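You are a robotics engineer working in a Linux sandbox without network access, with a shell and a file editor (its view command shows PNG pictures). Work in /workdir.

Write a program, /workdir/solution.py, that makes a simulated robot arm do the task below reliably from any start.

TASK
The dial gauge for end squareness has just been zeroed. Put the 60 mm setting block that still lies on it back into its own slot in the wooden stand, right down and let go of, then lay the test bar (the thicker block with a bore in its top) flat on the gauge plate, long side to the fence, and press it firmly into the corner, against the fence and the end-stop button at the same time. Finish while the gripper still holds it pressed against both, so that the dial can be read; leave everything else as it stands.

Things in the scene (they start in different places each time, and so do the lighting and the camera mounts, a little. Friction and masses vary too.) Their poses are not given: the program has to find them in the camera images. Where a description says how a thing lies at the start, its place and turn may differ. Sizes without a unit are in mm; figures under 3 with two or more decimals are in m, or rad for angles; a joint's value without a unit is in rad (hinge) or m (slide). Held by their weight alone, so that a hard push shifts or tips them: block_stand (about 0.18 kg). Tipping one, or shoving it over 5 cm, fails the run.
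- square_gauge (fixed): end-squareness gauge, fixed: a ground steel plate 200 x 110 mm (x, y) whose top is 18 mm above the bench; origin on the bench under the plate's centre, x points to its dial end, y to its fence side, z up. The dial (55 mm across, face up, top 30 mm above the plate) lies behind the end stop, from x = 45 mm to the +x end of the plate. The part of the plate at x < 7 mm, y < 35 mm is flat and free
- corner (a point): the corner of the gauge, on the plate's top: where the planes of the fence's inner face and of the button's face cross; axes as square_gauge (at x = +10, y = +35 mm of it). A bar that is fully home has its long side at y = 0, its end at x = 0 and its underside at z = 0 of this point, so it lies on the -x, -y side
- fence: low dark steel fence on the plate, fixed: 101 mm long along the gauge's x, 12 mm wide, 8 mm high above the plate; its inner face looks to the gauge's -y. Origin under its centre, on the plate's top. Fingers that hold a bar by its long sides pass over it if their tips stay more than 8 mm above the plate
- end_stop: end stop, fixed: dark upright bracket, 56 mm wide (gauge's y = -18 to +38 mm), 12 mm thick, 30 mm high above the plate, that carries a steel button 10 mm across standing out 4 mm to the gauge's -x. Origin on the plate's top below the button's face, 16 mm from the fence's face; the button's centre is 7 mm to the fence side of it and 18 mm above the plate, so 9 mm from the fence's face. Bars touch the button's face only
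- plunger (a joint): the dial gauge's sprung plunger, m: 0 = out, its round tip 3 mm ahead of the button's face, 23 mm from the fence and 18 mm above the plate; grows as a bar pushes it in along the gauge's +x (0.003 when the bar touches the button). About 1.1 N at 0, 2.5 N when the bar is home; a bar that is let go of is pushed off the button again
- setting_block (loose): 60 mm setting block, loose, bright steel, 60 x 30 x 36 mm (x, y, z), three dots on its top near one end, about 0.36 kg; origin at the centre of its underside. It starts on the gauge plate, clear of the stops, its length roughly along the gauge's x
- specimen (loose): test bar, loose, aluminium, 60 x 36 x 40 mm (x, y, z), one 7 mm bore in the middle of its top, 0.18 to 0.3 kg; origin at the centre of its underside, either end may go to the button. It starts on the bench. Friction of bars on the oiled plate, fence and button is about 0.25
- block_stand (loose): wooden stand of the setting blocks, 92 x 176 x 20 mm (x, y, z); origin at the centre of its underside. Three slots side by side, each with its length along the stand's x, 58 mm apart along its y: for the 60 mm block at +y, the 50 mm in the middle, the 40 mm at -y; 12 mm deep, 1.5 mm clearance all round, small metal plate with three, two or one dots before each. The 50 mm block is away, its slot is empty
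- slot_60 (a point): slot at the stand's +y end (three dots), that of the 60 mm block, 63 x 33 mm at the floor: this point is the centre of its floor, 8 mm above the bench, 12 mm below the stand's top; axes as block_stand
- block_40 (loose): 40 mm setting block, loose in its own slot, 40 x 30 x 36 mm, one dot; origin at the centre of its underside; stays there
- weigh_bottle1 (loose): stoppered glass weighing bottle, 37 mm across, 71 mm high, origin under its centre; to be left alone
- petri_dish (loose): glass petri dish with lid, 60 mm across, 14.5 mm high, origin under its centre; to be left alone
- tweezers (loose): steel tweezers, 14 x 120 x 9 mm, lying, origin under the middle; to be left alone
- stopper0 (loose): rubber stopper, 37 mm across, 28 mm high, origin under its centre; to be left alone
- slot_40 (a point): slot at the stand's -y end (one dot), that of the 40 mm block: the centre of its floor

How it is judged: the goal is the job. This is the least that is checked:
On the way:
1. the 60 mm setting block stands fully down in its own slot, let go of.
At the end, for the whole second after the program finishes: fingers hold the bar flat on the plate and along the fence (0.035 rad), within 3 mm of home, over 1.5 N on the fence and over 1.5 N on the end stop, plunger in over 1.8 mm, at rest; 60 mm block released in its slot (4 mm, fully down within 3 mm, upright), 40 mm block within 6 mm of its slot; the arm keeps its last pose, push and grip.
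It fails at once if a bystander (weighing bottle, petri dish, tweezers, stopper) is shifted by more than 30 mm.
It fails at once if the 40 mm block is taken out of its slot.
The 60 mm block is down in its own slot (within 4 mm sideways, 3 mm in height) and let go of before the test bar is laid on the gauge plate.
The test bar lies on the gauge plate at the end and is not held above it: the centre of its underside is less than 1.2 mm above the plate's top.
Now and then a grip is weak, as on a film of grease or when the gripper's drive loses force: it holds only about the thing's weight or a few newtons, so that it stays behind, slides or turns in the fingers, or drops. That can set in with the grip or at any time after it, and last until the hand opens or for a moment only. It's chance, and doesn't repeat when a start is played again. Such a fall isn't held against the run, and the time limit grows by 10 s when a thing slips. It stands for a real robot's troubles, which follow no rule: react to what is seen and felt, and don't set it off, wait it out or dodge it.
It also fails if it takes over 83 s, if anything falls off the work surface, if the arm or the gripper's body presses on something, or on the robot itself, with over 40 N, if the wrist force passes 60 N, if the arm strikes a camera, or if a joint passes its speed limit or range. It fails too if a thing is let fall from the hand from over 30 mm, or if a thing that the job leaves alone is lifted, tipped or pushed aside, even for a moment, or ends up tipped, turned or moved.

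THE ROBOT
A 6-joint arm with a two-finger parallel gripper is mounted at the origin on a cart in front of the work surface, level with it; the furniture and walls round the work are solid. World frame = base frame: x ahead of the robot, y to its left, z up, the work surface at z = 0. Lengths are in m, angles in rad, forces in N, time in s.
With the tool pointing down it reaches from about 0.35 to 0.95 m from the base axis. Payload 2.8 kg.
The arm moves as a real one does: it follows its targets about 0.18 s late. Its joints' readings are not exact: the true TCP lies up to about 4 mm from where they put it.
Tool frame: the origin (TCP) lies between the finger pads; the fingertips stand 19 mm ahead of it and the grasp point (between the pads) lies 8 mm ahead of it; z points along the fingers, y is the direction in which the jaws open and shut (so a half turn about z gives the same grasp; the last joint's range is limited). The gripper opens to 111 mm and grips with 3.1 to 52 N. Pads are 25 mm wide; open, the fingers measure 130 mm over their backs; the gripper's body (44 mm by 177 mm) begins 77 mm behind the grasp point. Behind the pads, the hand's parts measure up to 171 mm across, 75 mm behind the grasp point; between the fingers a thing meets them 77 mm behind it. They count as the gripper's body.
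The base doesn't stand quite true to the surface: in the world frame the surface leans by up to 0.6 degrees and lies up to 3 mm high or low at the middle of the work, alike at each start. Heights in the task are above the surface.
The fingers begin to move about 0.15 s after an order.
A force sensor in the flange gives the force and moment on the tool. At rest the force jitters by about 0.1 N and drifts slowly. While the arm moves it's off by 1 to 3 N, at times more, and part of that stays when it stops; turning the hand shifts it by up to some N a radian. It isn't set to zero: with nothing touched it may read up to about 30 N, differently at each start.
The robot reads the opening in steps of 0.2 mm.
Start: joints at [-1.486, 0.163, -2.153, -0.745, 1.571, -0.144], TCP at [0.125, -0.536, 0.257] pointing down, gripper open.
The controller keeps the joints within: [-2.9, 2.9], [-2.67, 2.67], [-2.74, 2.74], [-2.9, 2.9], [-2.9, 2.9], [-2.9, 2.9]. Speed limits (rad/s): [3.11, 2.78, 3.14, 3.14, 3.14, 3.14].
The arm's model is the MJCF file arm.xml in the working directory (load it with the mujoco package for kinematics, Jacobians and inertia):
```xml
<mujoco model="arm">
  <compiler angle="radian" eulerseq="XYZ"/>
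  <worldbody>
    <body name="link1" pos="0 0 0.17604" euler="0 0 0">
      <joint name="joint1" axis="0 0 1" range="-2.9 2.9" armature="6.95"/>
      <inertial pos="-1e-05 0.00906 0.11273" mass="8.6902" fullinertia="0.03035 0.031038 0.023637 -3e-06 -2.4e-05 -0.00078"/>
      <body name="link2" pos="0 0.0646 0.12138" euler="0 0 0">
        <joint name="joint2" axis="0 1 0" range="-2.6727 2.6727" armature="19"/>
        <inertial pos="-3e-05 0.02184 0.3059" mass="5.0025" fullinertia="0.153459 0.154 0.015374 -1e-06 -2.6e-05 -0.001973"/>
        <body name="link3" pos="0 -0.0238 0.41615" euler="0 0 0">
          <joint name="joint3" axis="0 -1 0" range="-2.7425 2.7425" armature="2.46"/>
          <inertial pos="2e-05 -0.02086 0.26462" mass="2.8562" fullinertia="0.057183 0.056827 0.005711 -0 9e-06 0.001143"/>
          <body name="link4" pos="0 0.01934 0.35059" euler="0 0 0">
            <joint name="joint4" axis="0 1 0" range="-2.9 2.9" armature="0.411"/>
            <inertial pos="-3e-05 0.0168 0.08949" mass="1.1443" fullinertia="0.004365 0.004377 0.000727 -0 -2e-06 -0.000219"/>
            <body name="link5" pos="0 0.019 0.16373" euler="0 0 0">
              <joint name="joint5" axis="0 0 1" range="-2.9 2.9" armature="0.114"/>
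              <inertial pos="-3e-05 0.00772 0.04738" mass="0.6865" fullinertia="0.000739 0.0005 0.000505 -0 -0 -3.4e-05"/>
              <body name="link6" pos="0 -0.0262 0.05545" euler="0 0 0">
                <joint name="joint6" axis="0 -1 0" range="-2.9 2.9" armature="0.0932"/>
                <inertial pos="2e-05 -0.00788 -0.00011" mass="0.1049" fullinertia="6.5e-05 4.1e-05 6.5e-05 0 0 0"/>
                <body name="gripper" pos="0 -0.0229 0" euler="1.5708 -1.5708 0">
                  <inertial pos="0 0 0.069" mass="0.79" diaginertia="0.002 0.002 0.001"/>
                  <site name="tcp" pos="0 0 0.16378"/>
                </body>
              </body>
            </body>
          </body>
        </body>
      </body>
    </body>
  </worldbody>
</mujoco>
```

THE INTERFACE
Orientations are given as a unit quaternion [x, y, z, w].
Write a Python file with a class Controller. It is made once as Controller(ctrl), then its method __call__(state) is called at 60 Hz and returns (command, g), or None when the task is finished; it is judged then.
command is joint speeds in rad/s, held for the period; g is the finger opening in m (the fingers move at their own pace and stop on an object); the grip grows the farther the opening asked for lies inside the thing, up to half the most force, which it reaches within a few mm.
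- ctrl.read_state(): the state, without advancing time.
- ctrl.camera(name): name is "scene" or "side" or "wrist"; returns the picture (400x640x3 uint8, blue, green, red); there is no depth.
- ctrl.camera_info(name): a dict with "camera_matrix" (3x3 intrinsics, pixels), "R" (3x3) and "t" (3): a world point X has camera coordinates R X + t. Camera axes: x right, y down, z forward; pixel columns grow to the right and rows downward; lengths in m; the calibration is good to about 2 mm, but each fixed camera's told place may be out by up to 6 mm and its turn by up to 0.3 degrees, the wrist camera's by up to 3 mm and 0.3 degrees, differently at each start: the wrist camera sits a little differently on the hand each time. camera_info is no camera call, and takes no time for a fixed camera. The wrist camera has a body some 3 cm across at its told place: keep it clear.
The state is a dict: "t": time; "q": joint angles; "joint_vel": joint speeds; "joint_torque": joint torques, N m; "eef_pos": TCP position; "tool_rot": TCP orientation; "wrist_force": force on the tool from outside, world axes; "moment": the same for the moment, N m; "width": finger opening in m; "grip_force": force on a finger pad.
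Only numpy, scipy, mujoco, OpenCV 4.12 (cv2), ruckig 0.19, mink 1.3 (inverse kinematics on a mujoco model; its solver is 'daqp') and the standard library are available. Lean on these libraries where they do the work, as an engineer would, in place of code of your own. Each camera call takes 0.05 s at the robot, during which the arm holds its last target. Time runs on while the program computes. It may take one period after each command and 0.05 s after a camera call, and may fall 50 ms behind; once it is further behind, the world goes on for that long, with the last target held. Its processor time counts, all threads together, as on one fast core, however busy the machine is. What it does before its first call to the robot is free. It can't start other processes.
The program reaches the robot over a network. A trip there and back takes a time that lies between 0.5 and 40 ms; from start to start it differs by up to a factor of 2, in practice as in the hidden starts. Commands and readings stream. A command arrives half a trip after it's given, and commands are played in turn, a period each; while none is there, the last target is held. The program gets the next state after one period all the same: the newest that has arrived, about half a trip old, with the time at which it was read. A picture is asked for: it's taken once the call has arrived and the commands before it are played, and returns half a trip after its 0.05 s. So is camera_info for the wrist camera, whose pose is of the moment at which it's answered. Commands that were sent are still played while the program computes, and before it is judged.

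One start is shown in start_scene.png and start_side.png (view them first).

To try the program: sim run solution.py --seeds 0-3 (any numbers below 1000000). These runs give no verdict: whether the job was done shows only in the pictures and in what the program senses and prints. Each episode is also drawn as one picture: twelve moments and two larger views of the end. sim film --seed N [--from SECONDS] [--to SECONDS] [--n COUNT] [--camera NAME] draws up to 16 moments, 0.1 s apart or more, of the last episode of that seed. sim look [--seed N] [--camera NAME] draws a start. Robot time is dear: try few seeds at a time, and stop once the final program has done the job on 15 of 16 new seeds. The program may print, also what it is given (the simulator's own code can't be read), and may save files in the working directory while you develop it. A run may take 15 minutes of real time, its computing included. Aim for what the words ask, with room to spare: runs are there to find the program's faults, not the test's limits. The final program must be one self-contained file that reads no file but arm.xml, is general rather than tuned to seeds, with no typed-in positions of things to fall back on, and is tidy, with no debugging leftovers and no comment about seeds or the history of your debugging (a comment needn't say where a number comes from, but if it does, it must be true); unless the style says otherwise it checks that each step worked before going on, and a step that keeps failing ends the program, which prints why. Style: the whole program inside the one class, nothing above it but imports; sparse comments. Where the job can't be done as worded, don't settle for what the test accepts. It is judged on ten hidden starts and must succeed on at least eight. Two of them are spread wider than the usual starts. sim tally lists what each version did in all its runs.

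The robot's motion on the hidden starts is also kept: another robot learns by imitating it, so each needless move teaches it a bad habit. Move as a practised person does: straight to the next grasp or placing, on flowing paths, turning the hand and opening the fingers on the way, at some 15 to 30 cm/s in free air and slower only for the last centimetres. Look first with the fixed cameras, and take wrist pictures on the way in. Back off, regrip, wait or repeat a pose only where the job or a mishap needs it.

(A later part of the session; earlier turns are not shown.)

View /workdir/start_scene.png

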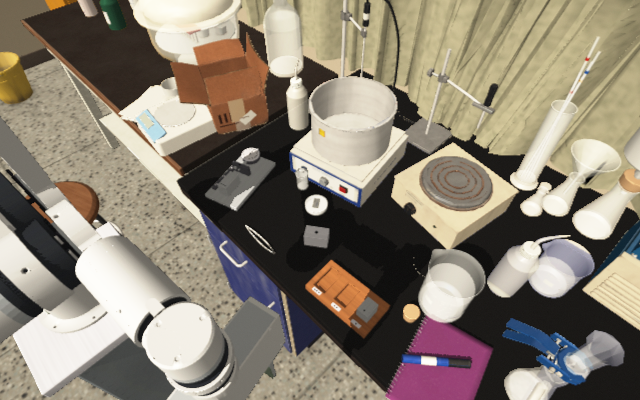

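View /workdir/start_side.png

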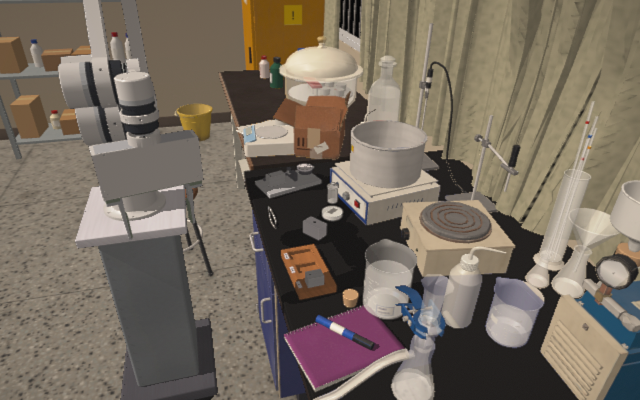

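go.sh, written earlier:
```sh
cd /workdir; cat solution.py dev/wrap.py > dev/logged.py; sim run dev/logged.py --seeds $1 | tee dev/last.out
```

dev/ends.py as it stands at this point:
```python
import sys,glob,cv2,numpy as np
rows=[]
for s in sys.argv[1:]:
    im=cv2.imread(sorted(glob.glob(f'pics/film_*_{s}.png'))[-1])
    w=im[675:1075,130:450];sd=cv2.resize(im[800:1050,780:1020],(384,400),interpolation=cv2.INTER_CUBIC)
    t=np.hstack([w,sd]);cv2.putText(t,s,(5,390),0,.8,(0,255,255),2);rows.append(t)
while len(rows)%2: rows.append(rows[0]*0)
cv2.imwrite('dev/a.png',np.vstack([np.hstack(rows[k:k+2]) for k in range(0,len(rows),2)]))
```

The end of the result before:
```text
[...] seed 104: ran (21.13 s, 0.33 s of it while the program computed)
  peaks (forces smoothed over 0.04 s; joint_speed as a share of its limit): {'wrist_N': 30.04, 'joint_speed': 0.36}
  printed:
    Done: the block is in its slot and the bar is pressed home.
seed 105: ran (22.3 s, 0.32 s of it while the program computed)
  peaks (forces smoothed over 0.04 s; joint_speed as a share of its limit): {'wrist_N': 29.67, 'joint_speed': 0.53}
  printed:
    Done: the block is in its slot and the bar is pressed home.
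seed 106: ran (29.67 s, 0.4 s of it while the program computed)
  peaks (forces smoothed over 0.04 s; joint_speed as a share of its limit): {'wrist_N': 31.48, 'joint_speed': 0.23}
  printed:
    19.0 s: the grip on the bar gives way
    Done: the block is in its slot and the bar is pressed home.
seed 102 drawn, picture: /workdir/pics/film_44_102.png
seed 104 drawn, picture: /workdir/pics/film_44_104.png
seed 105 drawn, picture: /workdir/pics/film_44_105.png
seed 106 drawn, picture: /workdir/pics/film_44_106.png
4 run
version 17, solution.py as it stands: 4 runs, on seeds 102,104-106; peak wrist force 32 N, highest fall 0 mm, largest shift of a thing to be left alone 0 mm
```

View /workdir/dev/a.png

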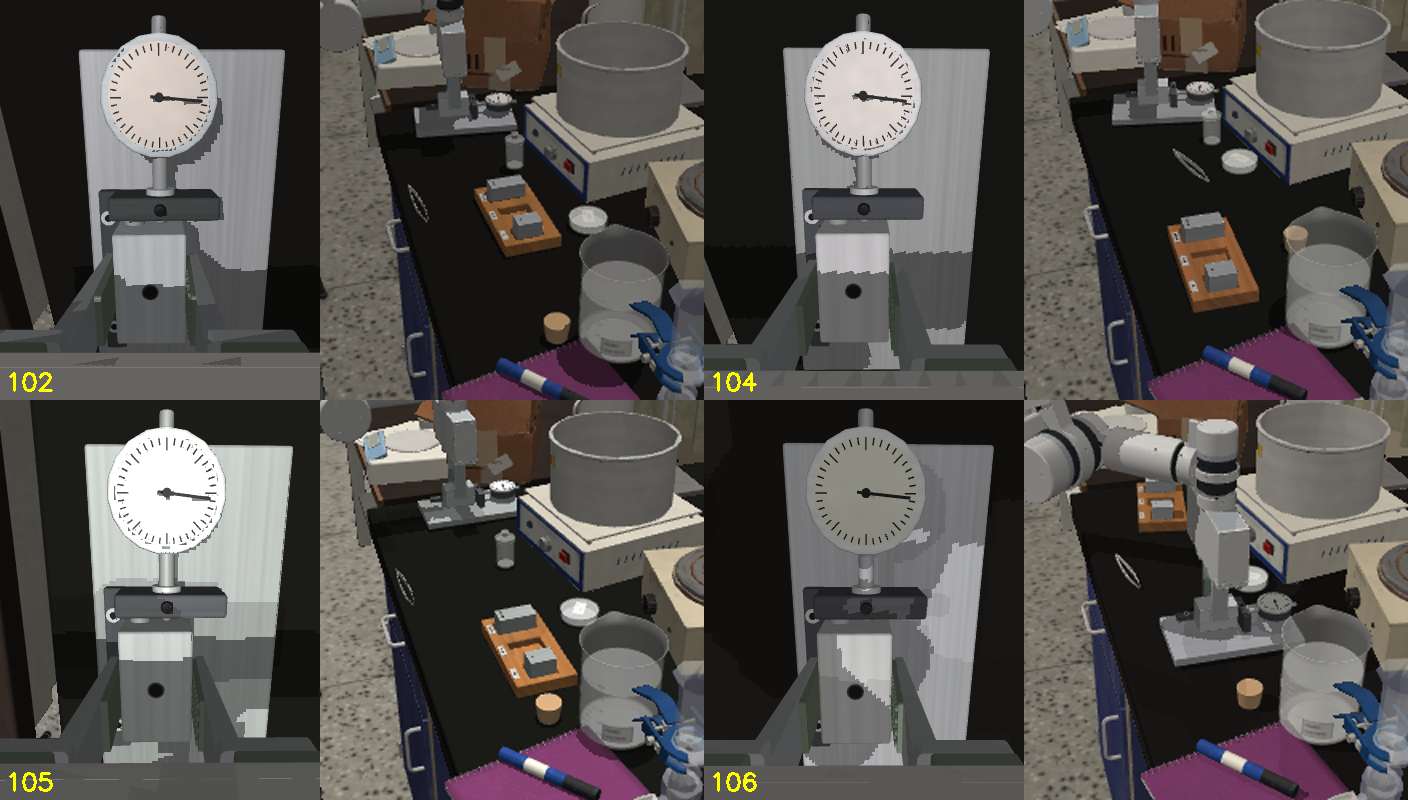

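```bash
cd /workdir && sim film --seed 106 --from 16.5 --to 25.5 --n 16 --camera wrist; sim run solution.py --seeds 107-110; sim tally | tail -1; python dev/ends.py 107 108 109 110; cp $(ls -t pics/part_*_106.png | head -1) dev/b.png
```

View /workdir/dev/b.png

View /workdir/dev/a.png

```text
picture: /workdir/pics/part_9_106.png
seed 107: ran (20.76 s, 0.34 s of it while the program computed)
  peaks (forces smoothed over 0.04 s; joint_speed as a share of its limit): {'wrist_N': 29.03, 'joint_speed': 0.39}
  printed:
    Done: the block is in its slot and the bar is pressed home.
seed 108: ran (20.62 s, 0.37 s of it while the program computed)
  peaks (forces smoothed over 0.04 s; joint_speed as a share of its limit): {'wrist_N': 34.99, 'joint_speed': 0.41}
  printed:
    Done: the block is in its slot and the bar is pressed home.
seed 109: ran (19.57 s, 0.37 s of it while the program computed)
  peaks (forces smoothed over 0.04 s; joint_speed as a share of its limit): {'wrist_N': 20.38, 'joint_speed': 0.38}
  printed:
    Done: the block is in its slot and the bar is pressed home.
seed 110: ran (24.54 s, 0.34 s of it while the program computed)
  peaks (forces smoothed over 0.04 s; joint_speed as a share of its limit): {'wrist_N': 29.92, 'joint_speed': 0.57}
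  printed:
    12.9 s: the bar slipped out of the fingers
    Done: the block is in its slot and the bar is pressed home.
seed 107 drawn, picture: /workdir/pics/film_48_107.png
seed 108 drawn, picture: /workdir/pics/film_48_108.png
seed 109 drawn, picture: /workdir/pics/film_48_109.png
seed 110 drawn, picture: /workdir/pics/film_48_110.png
4 run
version 17, solution.py as it stands: 8 runs, on seeds 102,104-110; peak wrist force 35 N, highest fall 0 mm, largest shift of a thing to be left alone 0 mm
```

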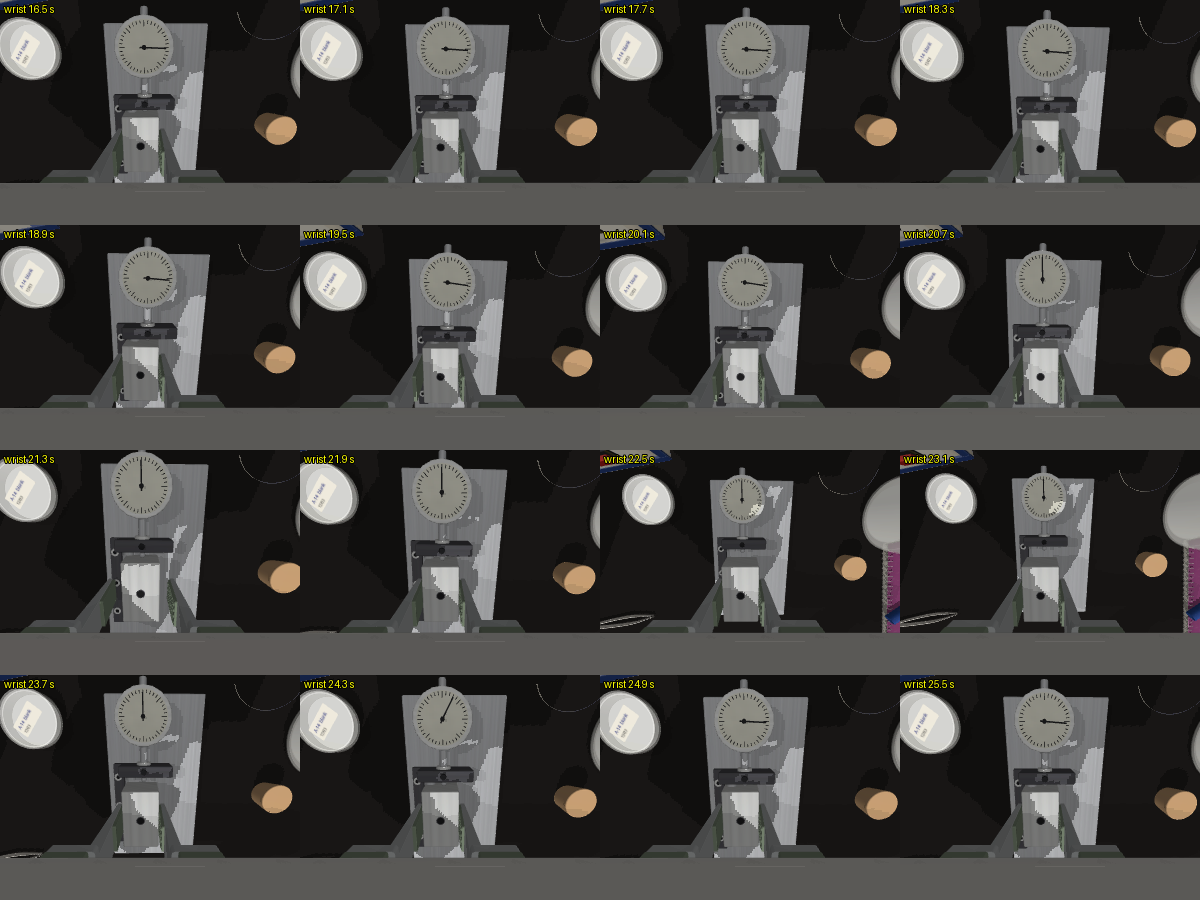

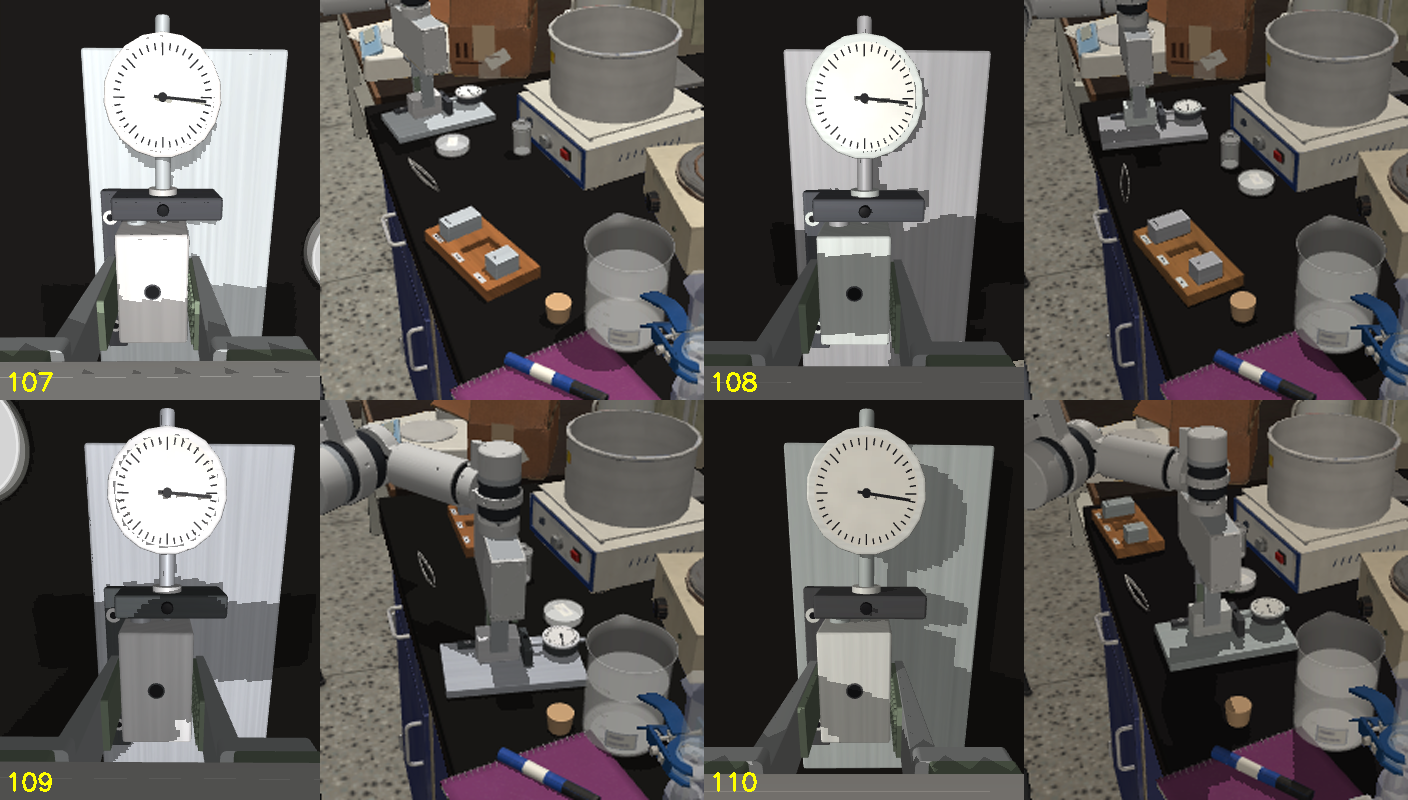

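```bash
cd /workdir && bash dev/go.sh 106; f=$(grep -o '/workdir/dev/runs/[0-9]*' dev/last.out); awk '$1>13' $f.txt | cut -c1-120 | head -90
```

```text
seed 106: ran (22.19 s, 0.41 s of it while the program computed)
  peaks (forces smoothed over 0.04 s; joint_speed as a share of its limit): {'wrist_N': 32.41, 'joint_speed': 0.23}
  printed:
    /workdir/dev/runs/249604704
    Done: the block is in its slot and the bar is pressed home.
seed 106 drawn, picture: /workdir/pics/film_49_106.png
1 run
15.24 refine gauge 0.64 [ 531.  -404.8   -5.3    0.2    0.2   -1.1] [ 0.1 -0.2 -0.3  0.1 -0.  -0. ]
15.24 in hand 0.67
15.24 refine bar 0.67 [ 507.6 -384.3   82.8    0.4    0.3  178.6] [ 0.1 -0.1  0.5 -0.  -0.  -0. ]
16.07 down [-6.3 -4.1 11.8] [0.1 0.1 0.1]
16.18 down [-6.3 -4.2  9.2] [ 0.5 -0.5  0.5]
16.27 down [-6.3 -4.1  6.8] [ 0.  -0.2  0.8]
16.38 down [-6.5 -4.   4.4] [-0.1 -0.8  0.1]
16.48 down [-5.8 -4.6  3. ] [-0.4 -0.4  0.4]
16.57 down [-5.3 -5.1  2. ] [-0.3  0.3  0.3]
16.68 down [-4.6 -5.1  1.5] [-0.5  0.5 -0.1]
16.77 down [-3.  -3.9  1.2] [-2.2  0.3 -0.3]
16.88 down [-1.9 -2.6  0.7] [-2.5 -0.1 -0.4]
16.98 down [-1.4 -1.9  0.3] [-2.3  0.1  0.1]
17.07 down [-1.  -1.6  0. ] [-2.   0.4  0. ]
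17.18 press [ 5.9 -1.4  5.4] [13. 11.  3.] [-0.9 -1.6  0.1] [ 0.4  0.1 -1.1] 26
17.27 press [11.2 -4.3 11.3] [13.  11.8  3. ] [-0.9 -1.7  0.1] [ 2.   0.2 -6.4] 26
17.38 press [11.1 -4.4 11.9] [13.  11.9  3. ] [-0.9 -1.7  0.1] [ 2.8  0.1 -7.8] 26
17.48 press [11.3 -0.2 11.2] [13.  11.7  3. ] [-0.9 -1.6  0.1] [ 3.4  0.  -7.7] 26
17.57 press [11.8  2.2 11.2] [13.  11.9  3. ] [-0.9 -1.6  0.1] [ 4.1 -0.  -8.2] 26
17.68 press [12.2  3.5 11.7] [13.  12.2  3. ] [-0.8 -1.6  0.1] [ 4.7 -0.1 -8.4] 26
17.77 press [13.2  4.3 12.5] [13.  12.7  3. ] [-0.8 -1.5  0. ] [ 5.2 -0.8 -8.4] 26
17.88 press [14.6  4.6 13.7] [13.  13.5  3. ] [-0.8 -1.5  0. ] [ 5.7 -2.4 -8.5] 26
17.98 press [15.7  5.1 14.7] [13.4 14.1  3. ] [-0.8 -1.4  0. ] [ 6.1 -3.9 -8.7] 26
18.07 press [16.6  5.3 15.1] [13.6 14.5  3. ] [-0.8 -1.4  0. ] [ 6.5 -4.4 -8.8] 26
18.18 press [17.7  5.5 16. ] [14.  15.1  3. ] [-0.8 -1.4  0. ] [ 6.8 -4.8 -8.9] 26
18.27 press [18.8  5.5 17. ] [14.2 15.8  3. ] [-0.7 -1.3  0. ] [ 7.1 -5.3 -9.1] 26
18.38 press [19.3  6.  17.3] [14.5 16.   3. ] [-0.7 -1.3  0. ] [ 7.4 -5.5 -9.2] 26
18.48 press [20.5  5.8 18.1] [14.7 16.6  3. ] [-0.7 -1.3  0. ] [ 7.7 -5.7 -9.4] 26
18.57 press [20.4  6.5 18.2] [14.9 16.6  3. ] [-0.7 -1.2 -0. ] [ 7.9 -6.  -9.5] 26
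18.68 press [22.1  6.8 19.2] [15.3 17.4  3. ] [-0.7 -1.2 -0. ] [ 8.1 -6.4 -9.6] 26
18.77 press [21.7  6.7 19.2] [15.2 17.2  3. ] [-0.7 -1.2 -0. ] [ 8.3 -6.7 -9.8] 26
18.88 press [22.1  7.1 19.3] [15.4 17.4  3. ] [-0.7 -1.2 -0. ] [ 8.4 -7.  -9.9] 26
18.98 press [22.4  7.5 19.4] [15.6 17.5  3. ] [-0.7 -1.2 -0. ] [  8.6  -7.3 -10. ] 26
19.07 press [22.9  7.4 20.1] [15.7 17.9  3. ] [-0.7 -1.1 -0. ] [  8.7  -7.7 -10.1] 26
19.18 press [24.2  7.2 20.6] [15.9 18.4  3. ] [-0.7 -1.1 -0. ] [  8.8  -8.1 -10.3] 26
19.27 press [18.7  5.5 13.2] [13.1 14.6  3. ] [-0.7 -0.7 -0.1] [  9.1  -8.1 -10.8] 26
19.38 press [19.8  8.4 11.8] [13.6 14.5  3. ] [-0.6 -0.5 -0.1] [  9.4  -8.1 -11.1] 26
19.48 press [18.4  9.8 10.8] [13.7 13.8  3. ] [-0.7 -0.4 -0.1] [  9.5  -8.2 -11.2] 26
19.57 press [17.8 10.5 10.7] [13.9 13.5  3. ] [-0.7 -0.4 -0.1] [  9.6  -8.3 -11.3] 26
19.68 press [17.3 10.8 10.5] [13.9 13.3  3. ] [-0.6 -0.4 -0.1] [  9.8  -8.3 -11.5] 26
19.77 press [16.9 11.2 10.5] [14.  13.2  3. ] [-0.7 -0.4 -0.1] [  9.9  -8.4 -11.5] 26
19.88 press [16.6 11.5 10.6] [14.1 13.2  3. ] [-0.7 -0.4 -0.1] [ 10.1  -8.5 -11.5] 26
19.98 press [16.5 11.5 10.7] [14.2 13.2  3. ] [-0.7 -0.4 -0.1] [ 10.2  -8.5 -11.6] 26
20.07 press [16.6 11.5 10.6] [14.1 13.2  3. ] [-0.7 -0.4 -0.1] [ 10.4  -8.6 -11.6] 26
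20.18 press [16.3 11.8 10.6] [14.2 13.1  3. ] [-0.7 -0.4 -0.1] [ 10.5  -8.7 -11.6] 26
20.27 press [16.4 12.  10.6] [14.3 13.1  3. ] [-0.6 -0.4 -0.1] [ 10.7  -8.8 -11.6] 26
20.38 press [17.4 14.1 10.5] [14.9 13.4  3. ] [-0.6 -0.4 -0.2] [ 10.7  -8.8 -11.6] 26
20.48 press [17.5 14.8 10.9] [15.2 13.5  3. ] [-0.6 -0.4 -0.2] [ 10.7  -8.8 -11.6] 26
20.57 press [17.4 14.7 11. ] [15.2 13.5  3. ] [-0.6 -0.4 -0.2] [ 10.7  -8.8 -11.6] 26
20.71 refine gauge 0.56 [ 531.  -405.1   -5.3    0.2   -0.    -1.1] [ 0.1 -0.3 -0.1 -0.  -0.2  0.1]
20.71 in hand 0.71
20.71 refine bar 0.71 [ 510.1 -388.4   12.8    0.5   -0.6  179.2] [ 0.3  0.1 -0.2 -0.  -0.   0.1]
20.71 home [  -1.2   -0.6    0.     0.7   -0.6 -179.7]
20.74 press [17.5 14.7 11. ] [15.2 13.5  3. ] [-0.6 -0.4 -0.2] [ 10.7  -8.8 -11.6] 26
20.84 press [17.5 14.6 11. ] [15.2 13.6  3. ] [-0.6 -0.4 -0.2] [ 10.7  -8.8 -11.6] 26
```

```bash
cd /workdir && python - <<'EOF'
import cv2,numpy as np
im=cv2.imread('pics/part_9_106.png')
T=[cv2.resize(im[r*225+80:r*225+195,c*300+85:c*300+205],None,fx=4,fy=4,interpolation=cv2.INTER_CUBIC) for r,c in ((0,1),(0,2),(0,3),(1,0),(1,1),(1,2),(1,3),(2,0))]
T=[(255*(t/255)**.7).astype(np.uint8) for t in T]
cv2.imwrite('dev/b.png',np.vstack([np.hstack(T[:4]),np.hstack(T[4:])]))
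EOF
```

View /workdir/dev/b.png

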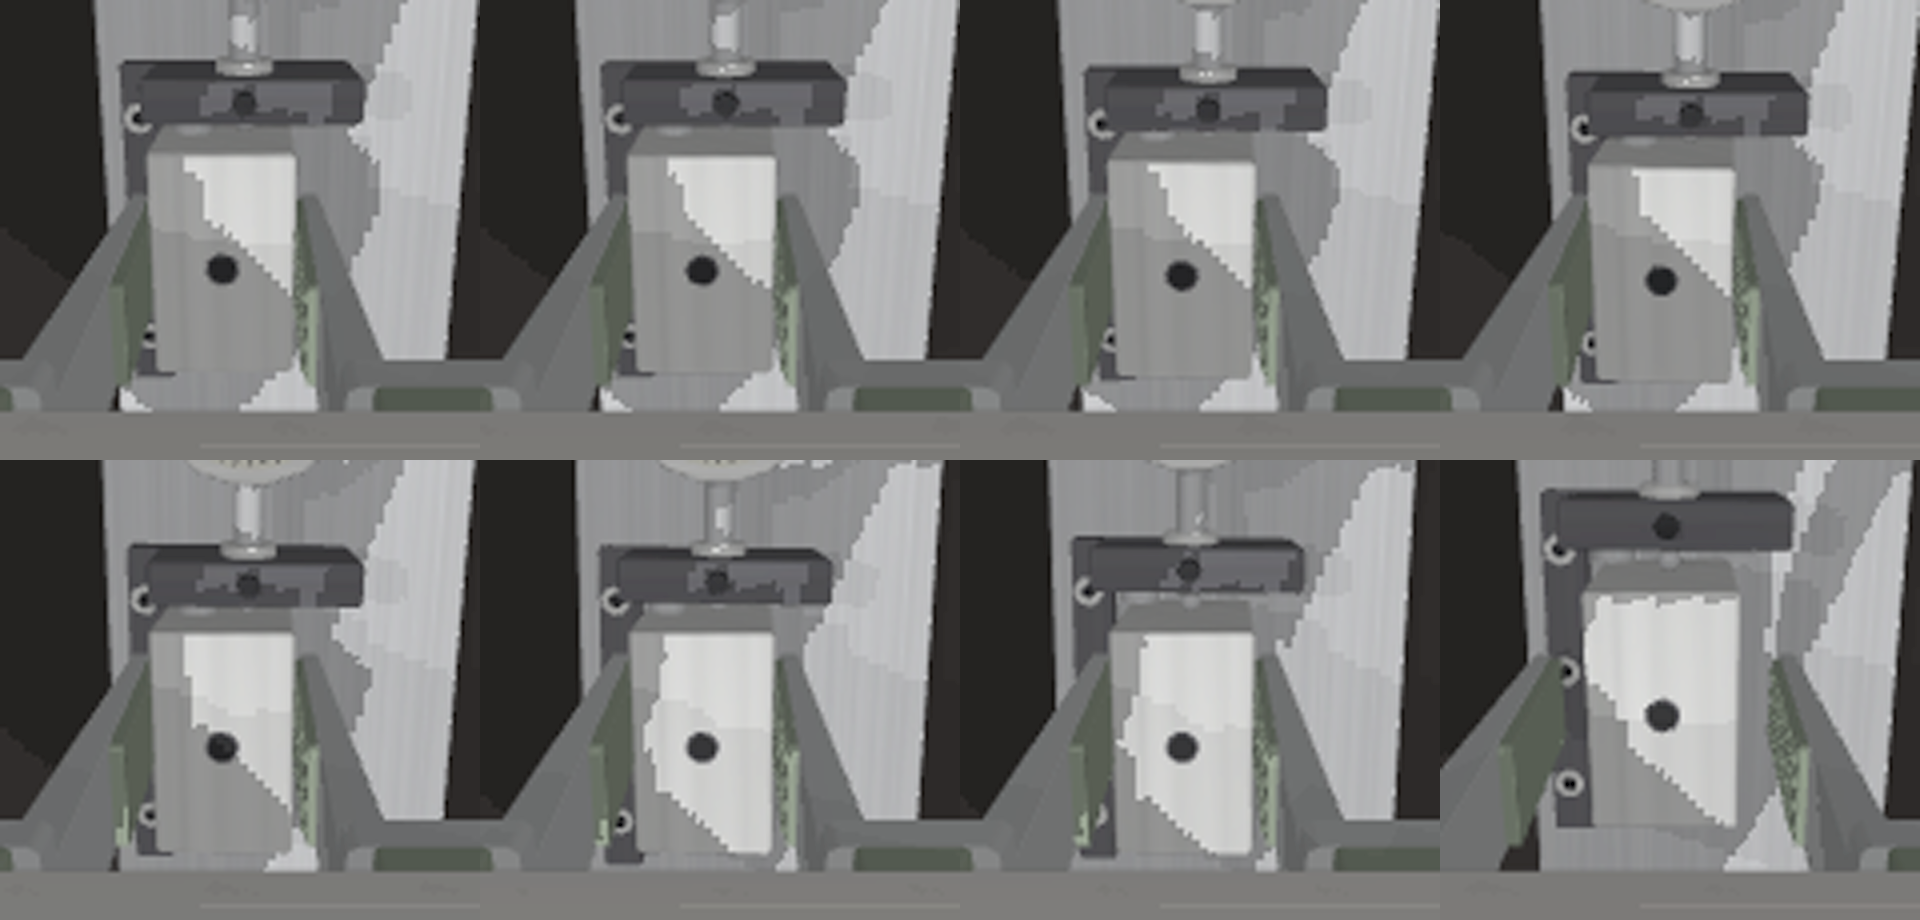

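```bash
cd /workdir && sim run solution.py --seeds 111-115 | grep -v drawn; sim tally | grep 'as it stands'; python dev/ends.py 111 112 113 114 115
```

View /workdir/dev/a.png

```text
seed 111: ran (20.82 s, 0.43 s of it while the program computed)
  peaks (forces smoothed over 0.04 s; joint_speed as a share of its limit): {'wrist_N': 21.62, 'joint_speed': 0.43}
  printed:
    Done: the block is in its slot and the bar is pressed home.
seed 112: ran (19.67 s, 0.43 s of it while the program computed)
  peaks (forces smoothed over 0.04 s; joint_speed as a share of its limit): {'wrist_N': 23.13, 'joint_speed': 0.55}
  printed:
    Done: the block is in its slot and the bar is pressed home.
seed 113: ran (20.42 s, 0.44 s of it while the program computed)
  peaks (forces smoothed over 0.04 s; joint_speed as a share of its limit): {'wrist_N': 18.61, 'joint_speed': 0.53}
  printed:
    Done: the block is in its slot and the bar is pressed home.
seed 114: ran (21.19 s, 0.34 s of it while the program computed)
  peaks (forces smoothed over 0.04 s; joint_speed as a share of its limit): {'wrist_N': 26.77, 'joint_speed': 0.64}
  printed:
    Done: the block is in its slot and the bar is pressed home.
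seed 115: ran (21.32 s, 0.31 s of it while the program computed)
  peaks (forces smoothed over 0.04 s; joint_speed as a share of its limit): {'wrist_N': 28.8, 'joint_speed': 0.34}
  printed:
    Done: the block is in its slot and the bar is pressed home.
5 run
version 17, solution.py as it stands: 13 runs, on seeds 102,104-115; peak wrist force 35 N, highest fall 0 mm, largest shift of a thing to be left alone 0 mm
```

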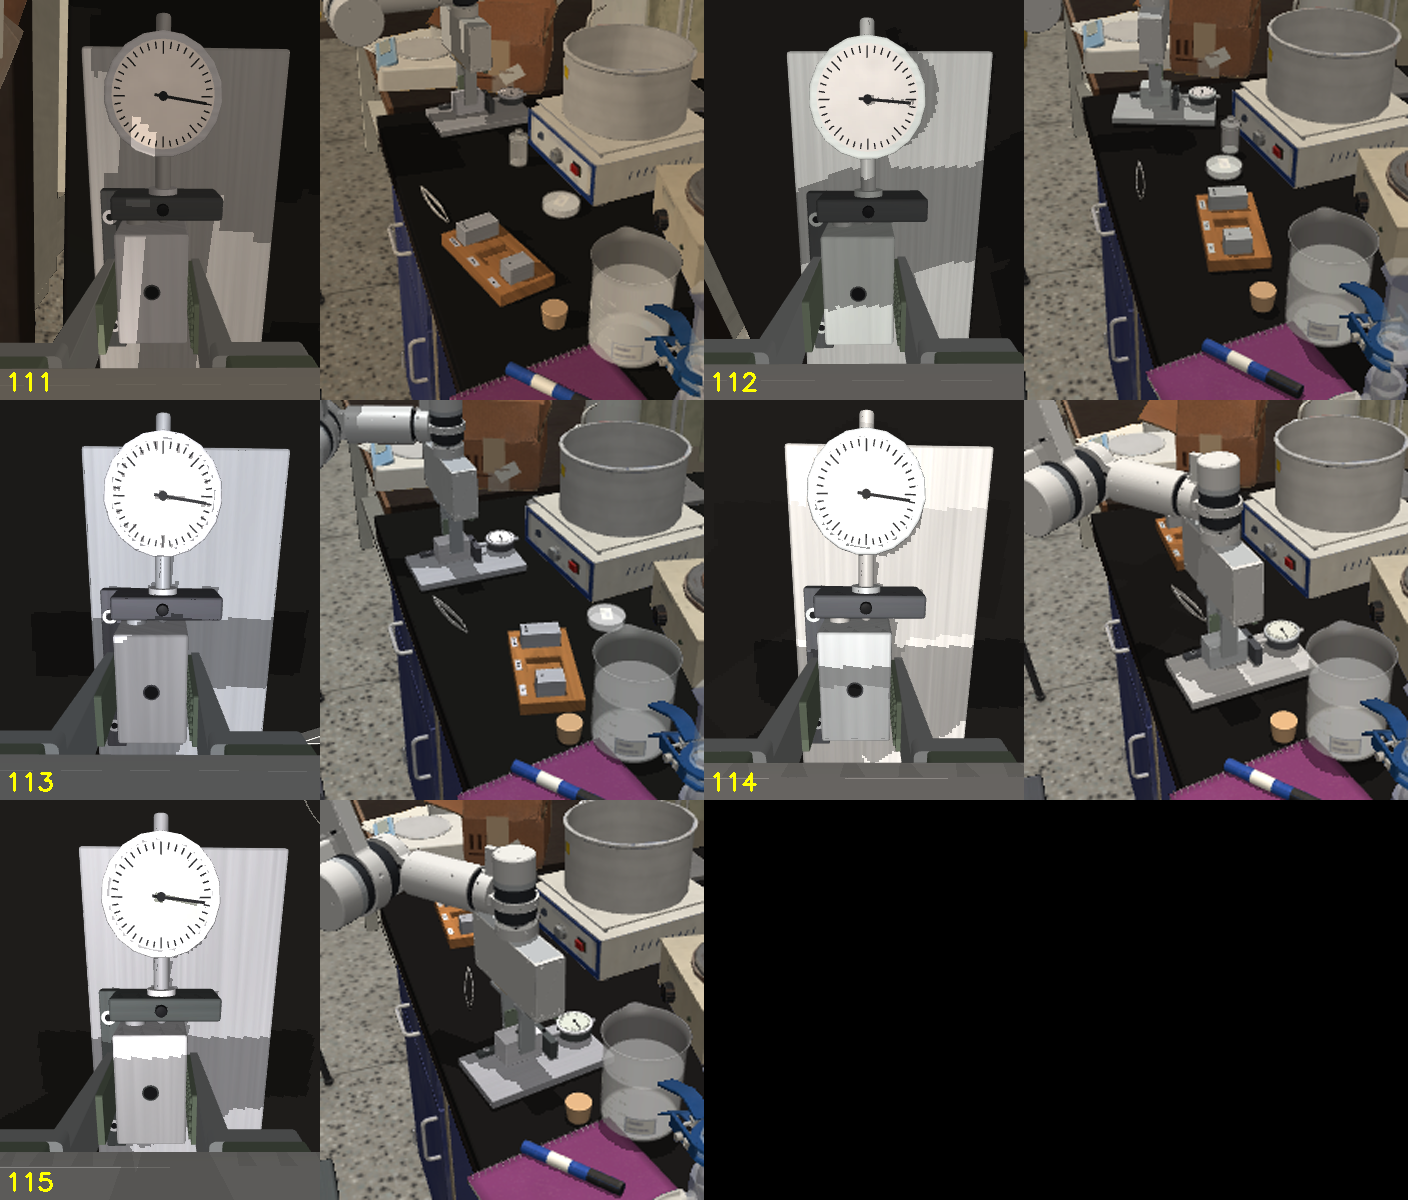

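```bash
cd /workdir && sim run solution.py --seeds 116-119 | grep -v drawn; sim tally | grep 'as it stands'; python dev/ends.py 116 117 118 119; python - <<'EOF'
import cv2,glob,numpy as np
T=[]
for s in (106,109,114,115,116,117,118,119):
    im=cv2.imread(sorted(glob.glob(f'pics/film_*_{s}.png'))[0]);t=cv2.resize(im[450+60:450+190,900+70:900+220],None,fx=3,fy=3,interpolation=cv2.INTER_CUBIC);cv2.putText(t,str(s),(5,380),0,.8,(0,255,255),2);T.append(t)
cv2.imwrite('dev/b.png',np.vstack([np.hstack(T[:4]),np.hstack(T[4:])]))
EOF
```

View /workdir/dev/a.png

View /workdir/dev/b.png

```text
seed 116: ran (20.9 s, 0.36 s of it while the program computed)
  peaks (forces smoothed over 0.04 s; joint_speed as a share of its limit): {'wrist_N': 30.38, 'joint_speed': 0.36}
  printed:
    Done: the block is in its slot and the bar is pressed home.
seed 117: ran (21.08 s, 0.33 s of it while the program computed)
  peaks (forces smoothed over 0.04 s; joint_speed as a share of its limit): {'wrist_N': 33.26, 'joint_speed': 0.54}
  printed:
    Done: the block is in its slot and the bar is pressed home.
seed 118: ran (20.24 s, 0.34 s of it while the program computed)
  peaks (forces smoothed over 0.04 s; joint_speed as a share of its limit): {'wrist_N': 30.39, 'joint_speed': 0.28}
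  printed:
    Done: the block is in its slot and the bar is pressed home.
seed 119: ran (20.0 s, 0.34 s of it while the program computed)
  peaks (forces smoothed over 0.04 s; joint_speed as a share of its limit): {'wrist_N': 30.72, 'joint_speed': 0.33}
  printed:
    Done: the block is in its slot and the bar is pressed home.
4 run
version 17, solution.py as it stands: 17 runs, on seeds 102,104-119; peak wrist force 35 N, highest fall 0 mm, largest shift of a thing to be left alone 0 mm
```

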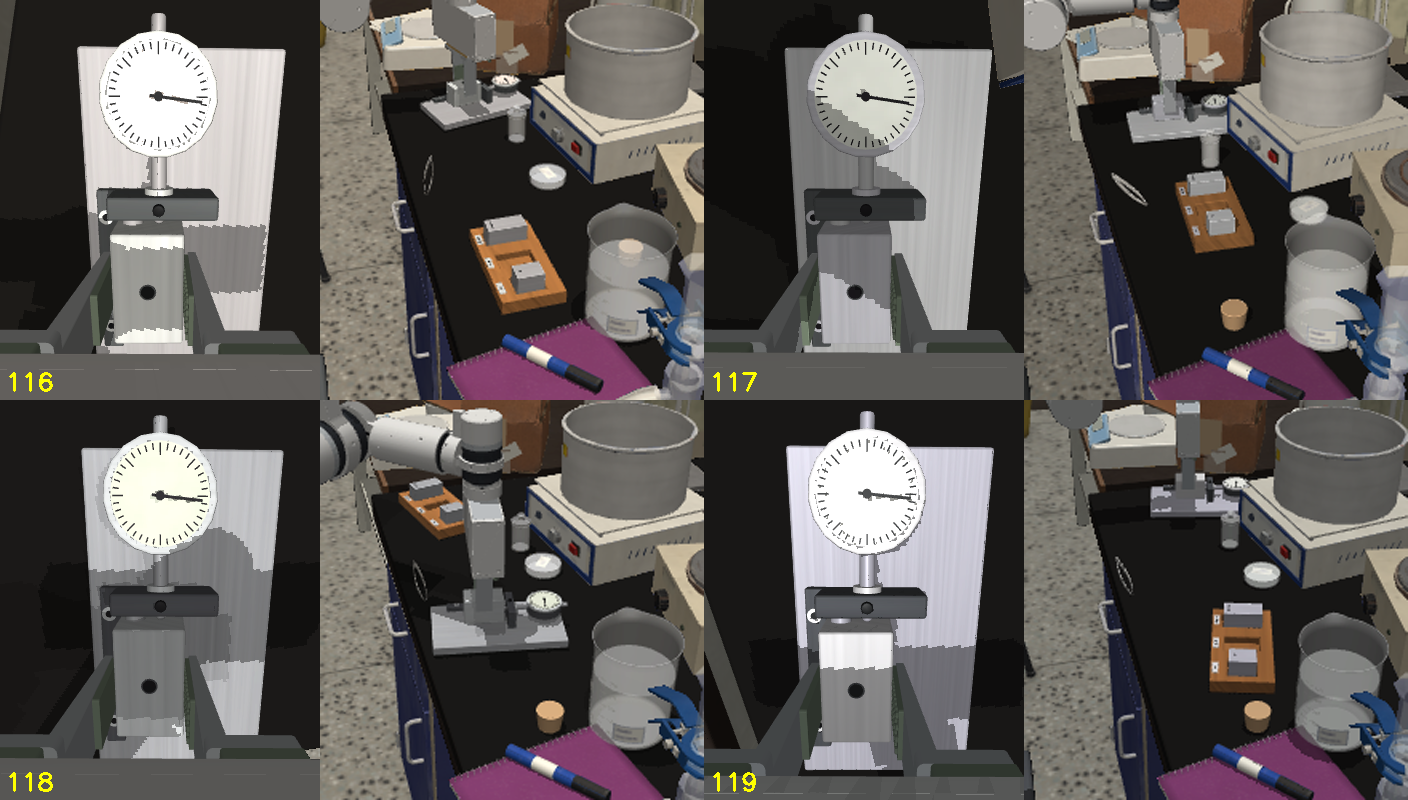

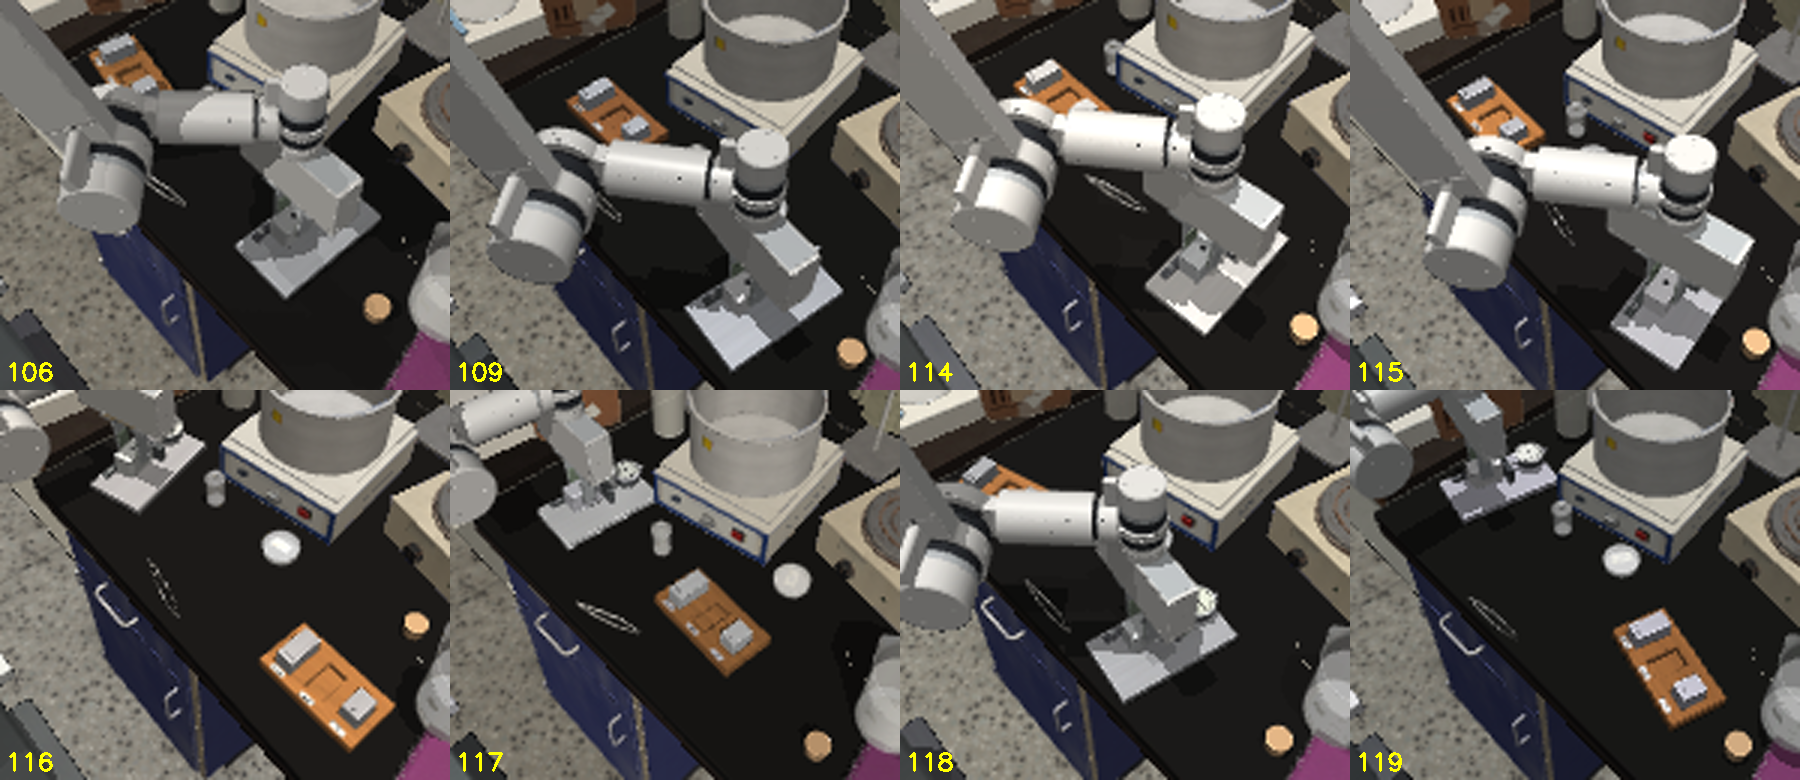

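```bash
cd /workdir && grep -n -E 'print|open\(|#|"""' solution.py; wc -l solution.py; sim tally | tail -1
```

```text
16:    """Puts the setting block back in its slot, then presses the test bar into the gauge's corner."""
25:    PRESS = np.array([17.0, 15.0, 8.0])  # N, towards the end stop, the fence and the plate
27:    # The first three joints: servo stiffness (N m/rad), and a little less than their dry friction (N m).
31:    # Doubt in a pose before a fit: along the thing's x, y, z, then about them.
70:    # ---- the job
77:            print('Done: the block is in its slot and the bar is pressed home.')
79:            print(f'Stopped: {why}')
93:                print(f'{self.state["t"]:.1f} s: {why}')
124:            # Coming in from the robot's side, the elbow does not reverse, and so does not stick, above the slot.
181:            # Enough to leave some 4 N on each stop after the plunger and the friction on the other two faces.
201:    # ---- mishaps
219:        """Lets go of the thing where it came from, or the bar on the plate if that is nearer."""
241:    # ---- motion
256:        except RuckigError:  # round-off can defeat the planner when an axis is all but there
275:        lean_speed = -4 * self.leans[-1] if self.lean_speed is None else self.lean_speed  # it fades unless kept up
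281:        """Steers each big joint to its share of the wanted push, quickly crossing the band in which it sticks."""
347:        """Up, across and down in one arc; returns as the hand comes in, bound for `hover` above the goal."""
364:        """Lowers the held thing until it is felt to land; returns the force reading from just before."""
380:    # ---- geometry
425:        """The hand's pose that sets the thing, as it sits in the fingers, level at the target."""
434:        """Edge samples of boxes (corner, corner, tone) and level discs (centre, radius, tone), given in mm.
438:        """
459:        # The sizes are those that the pictures show, which for the metal parts are a trifle under the true ones.
466:        # Both are taken high: the fingertips must clear the stand, and the gripper's wide body low equipment.
477:    # ---- finding things
507:        """Poses within the arm's reach where a bright rectangle shows as the top of a box of this size."""
556:        """Takes the gauge's place in a wrist picture for true, and moves all that the scene camera saw with it."""
585:        """Measures the thing in the hand and the place for it in one picture, so that the camera's error cancels."""
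592:        """The heights of the surfaces that a thing at T may stand on."""
599:        """Whether something else is known to stand at T."""
606:        """The share of the dots or the bore on the thing's top that the picture bears out."""
614:        """Looks for the thing, top up, round where it was lost; if unsure, notes the likeliest place for the next look."""
647:    # ---- pictures
704:        """The edge samples that the view shows, with their pixels, outward normals and expected contrast."""
725:        """How well the picture bears out the edges, 0 to 1, for each shift of the thing."""
737:        """The best-supported pose on grids round the poses; span is along the thing's own axes."""
748:        """Pixels from each edge sample, along its normal, to the edge in the picture, and how far to trust them."""
754:        light = level / 1.8 * (profile / level) ** 1.8  # undoing the gamma keeps bright faces from looking larger
766:        """Robust Gauss-Newton fit of the edges from the pose T; returns the share that matches and the fitted pose."""
782 solution.py
version 18, dev/logged.py: 1 runs, on seeds 106; peak wrist force 32 N, highest fall 0 mm, largest shift of a thing to be left alone 0 mm
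```

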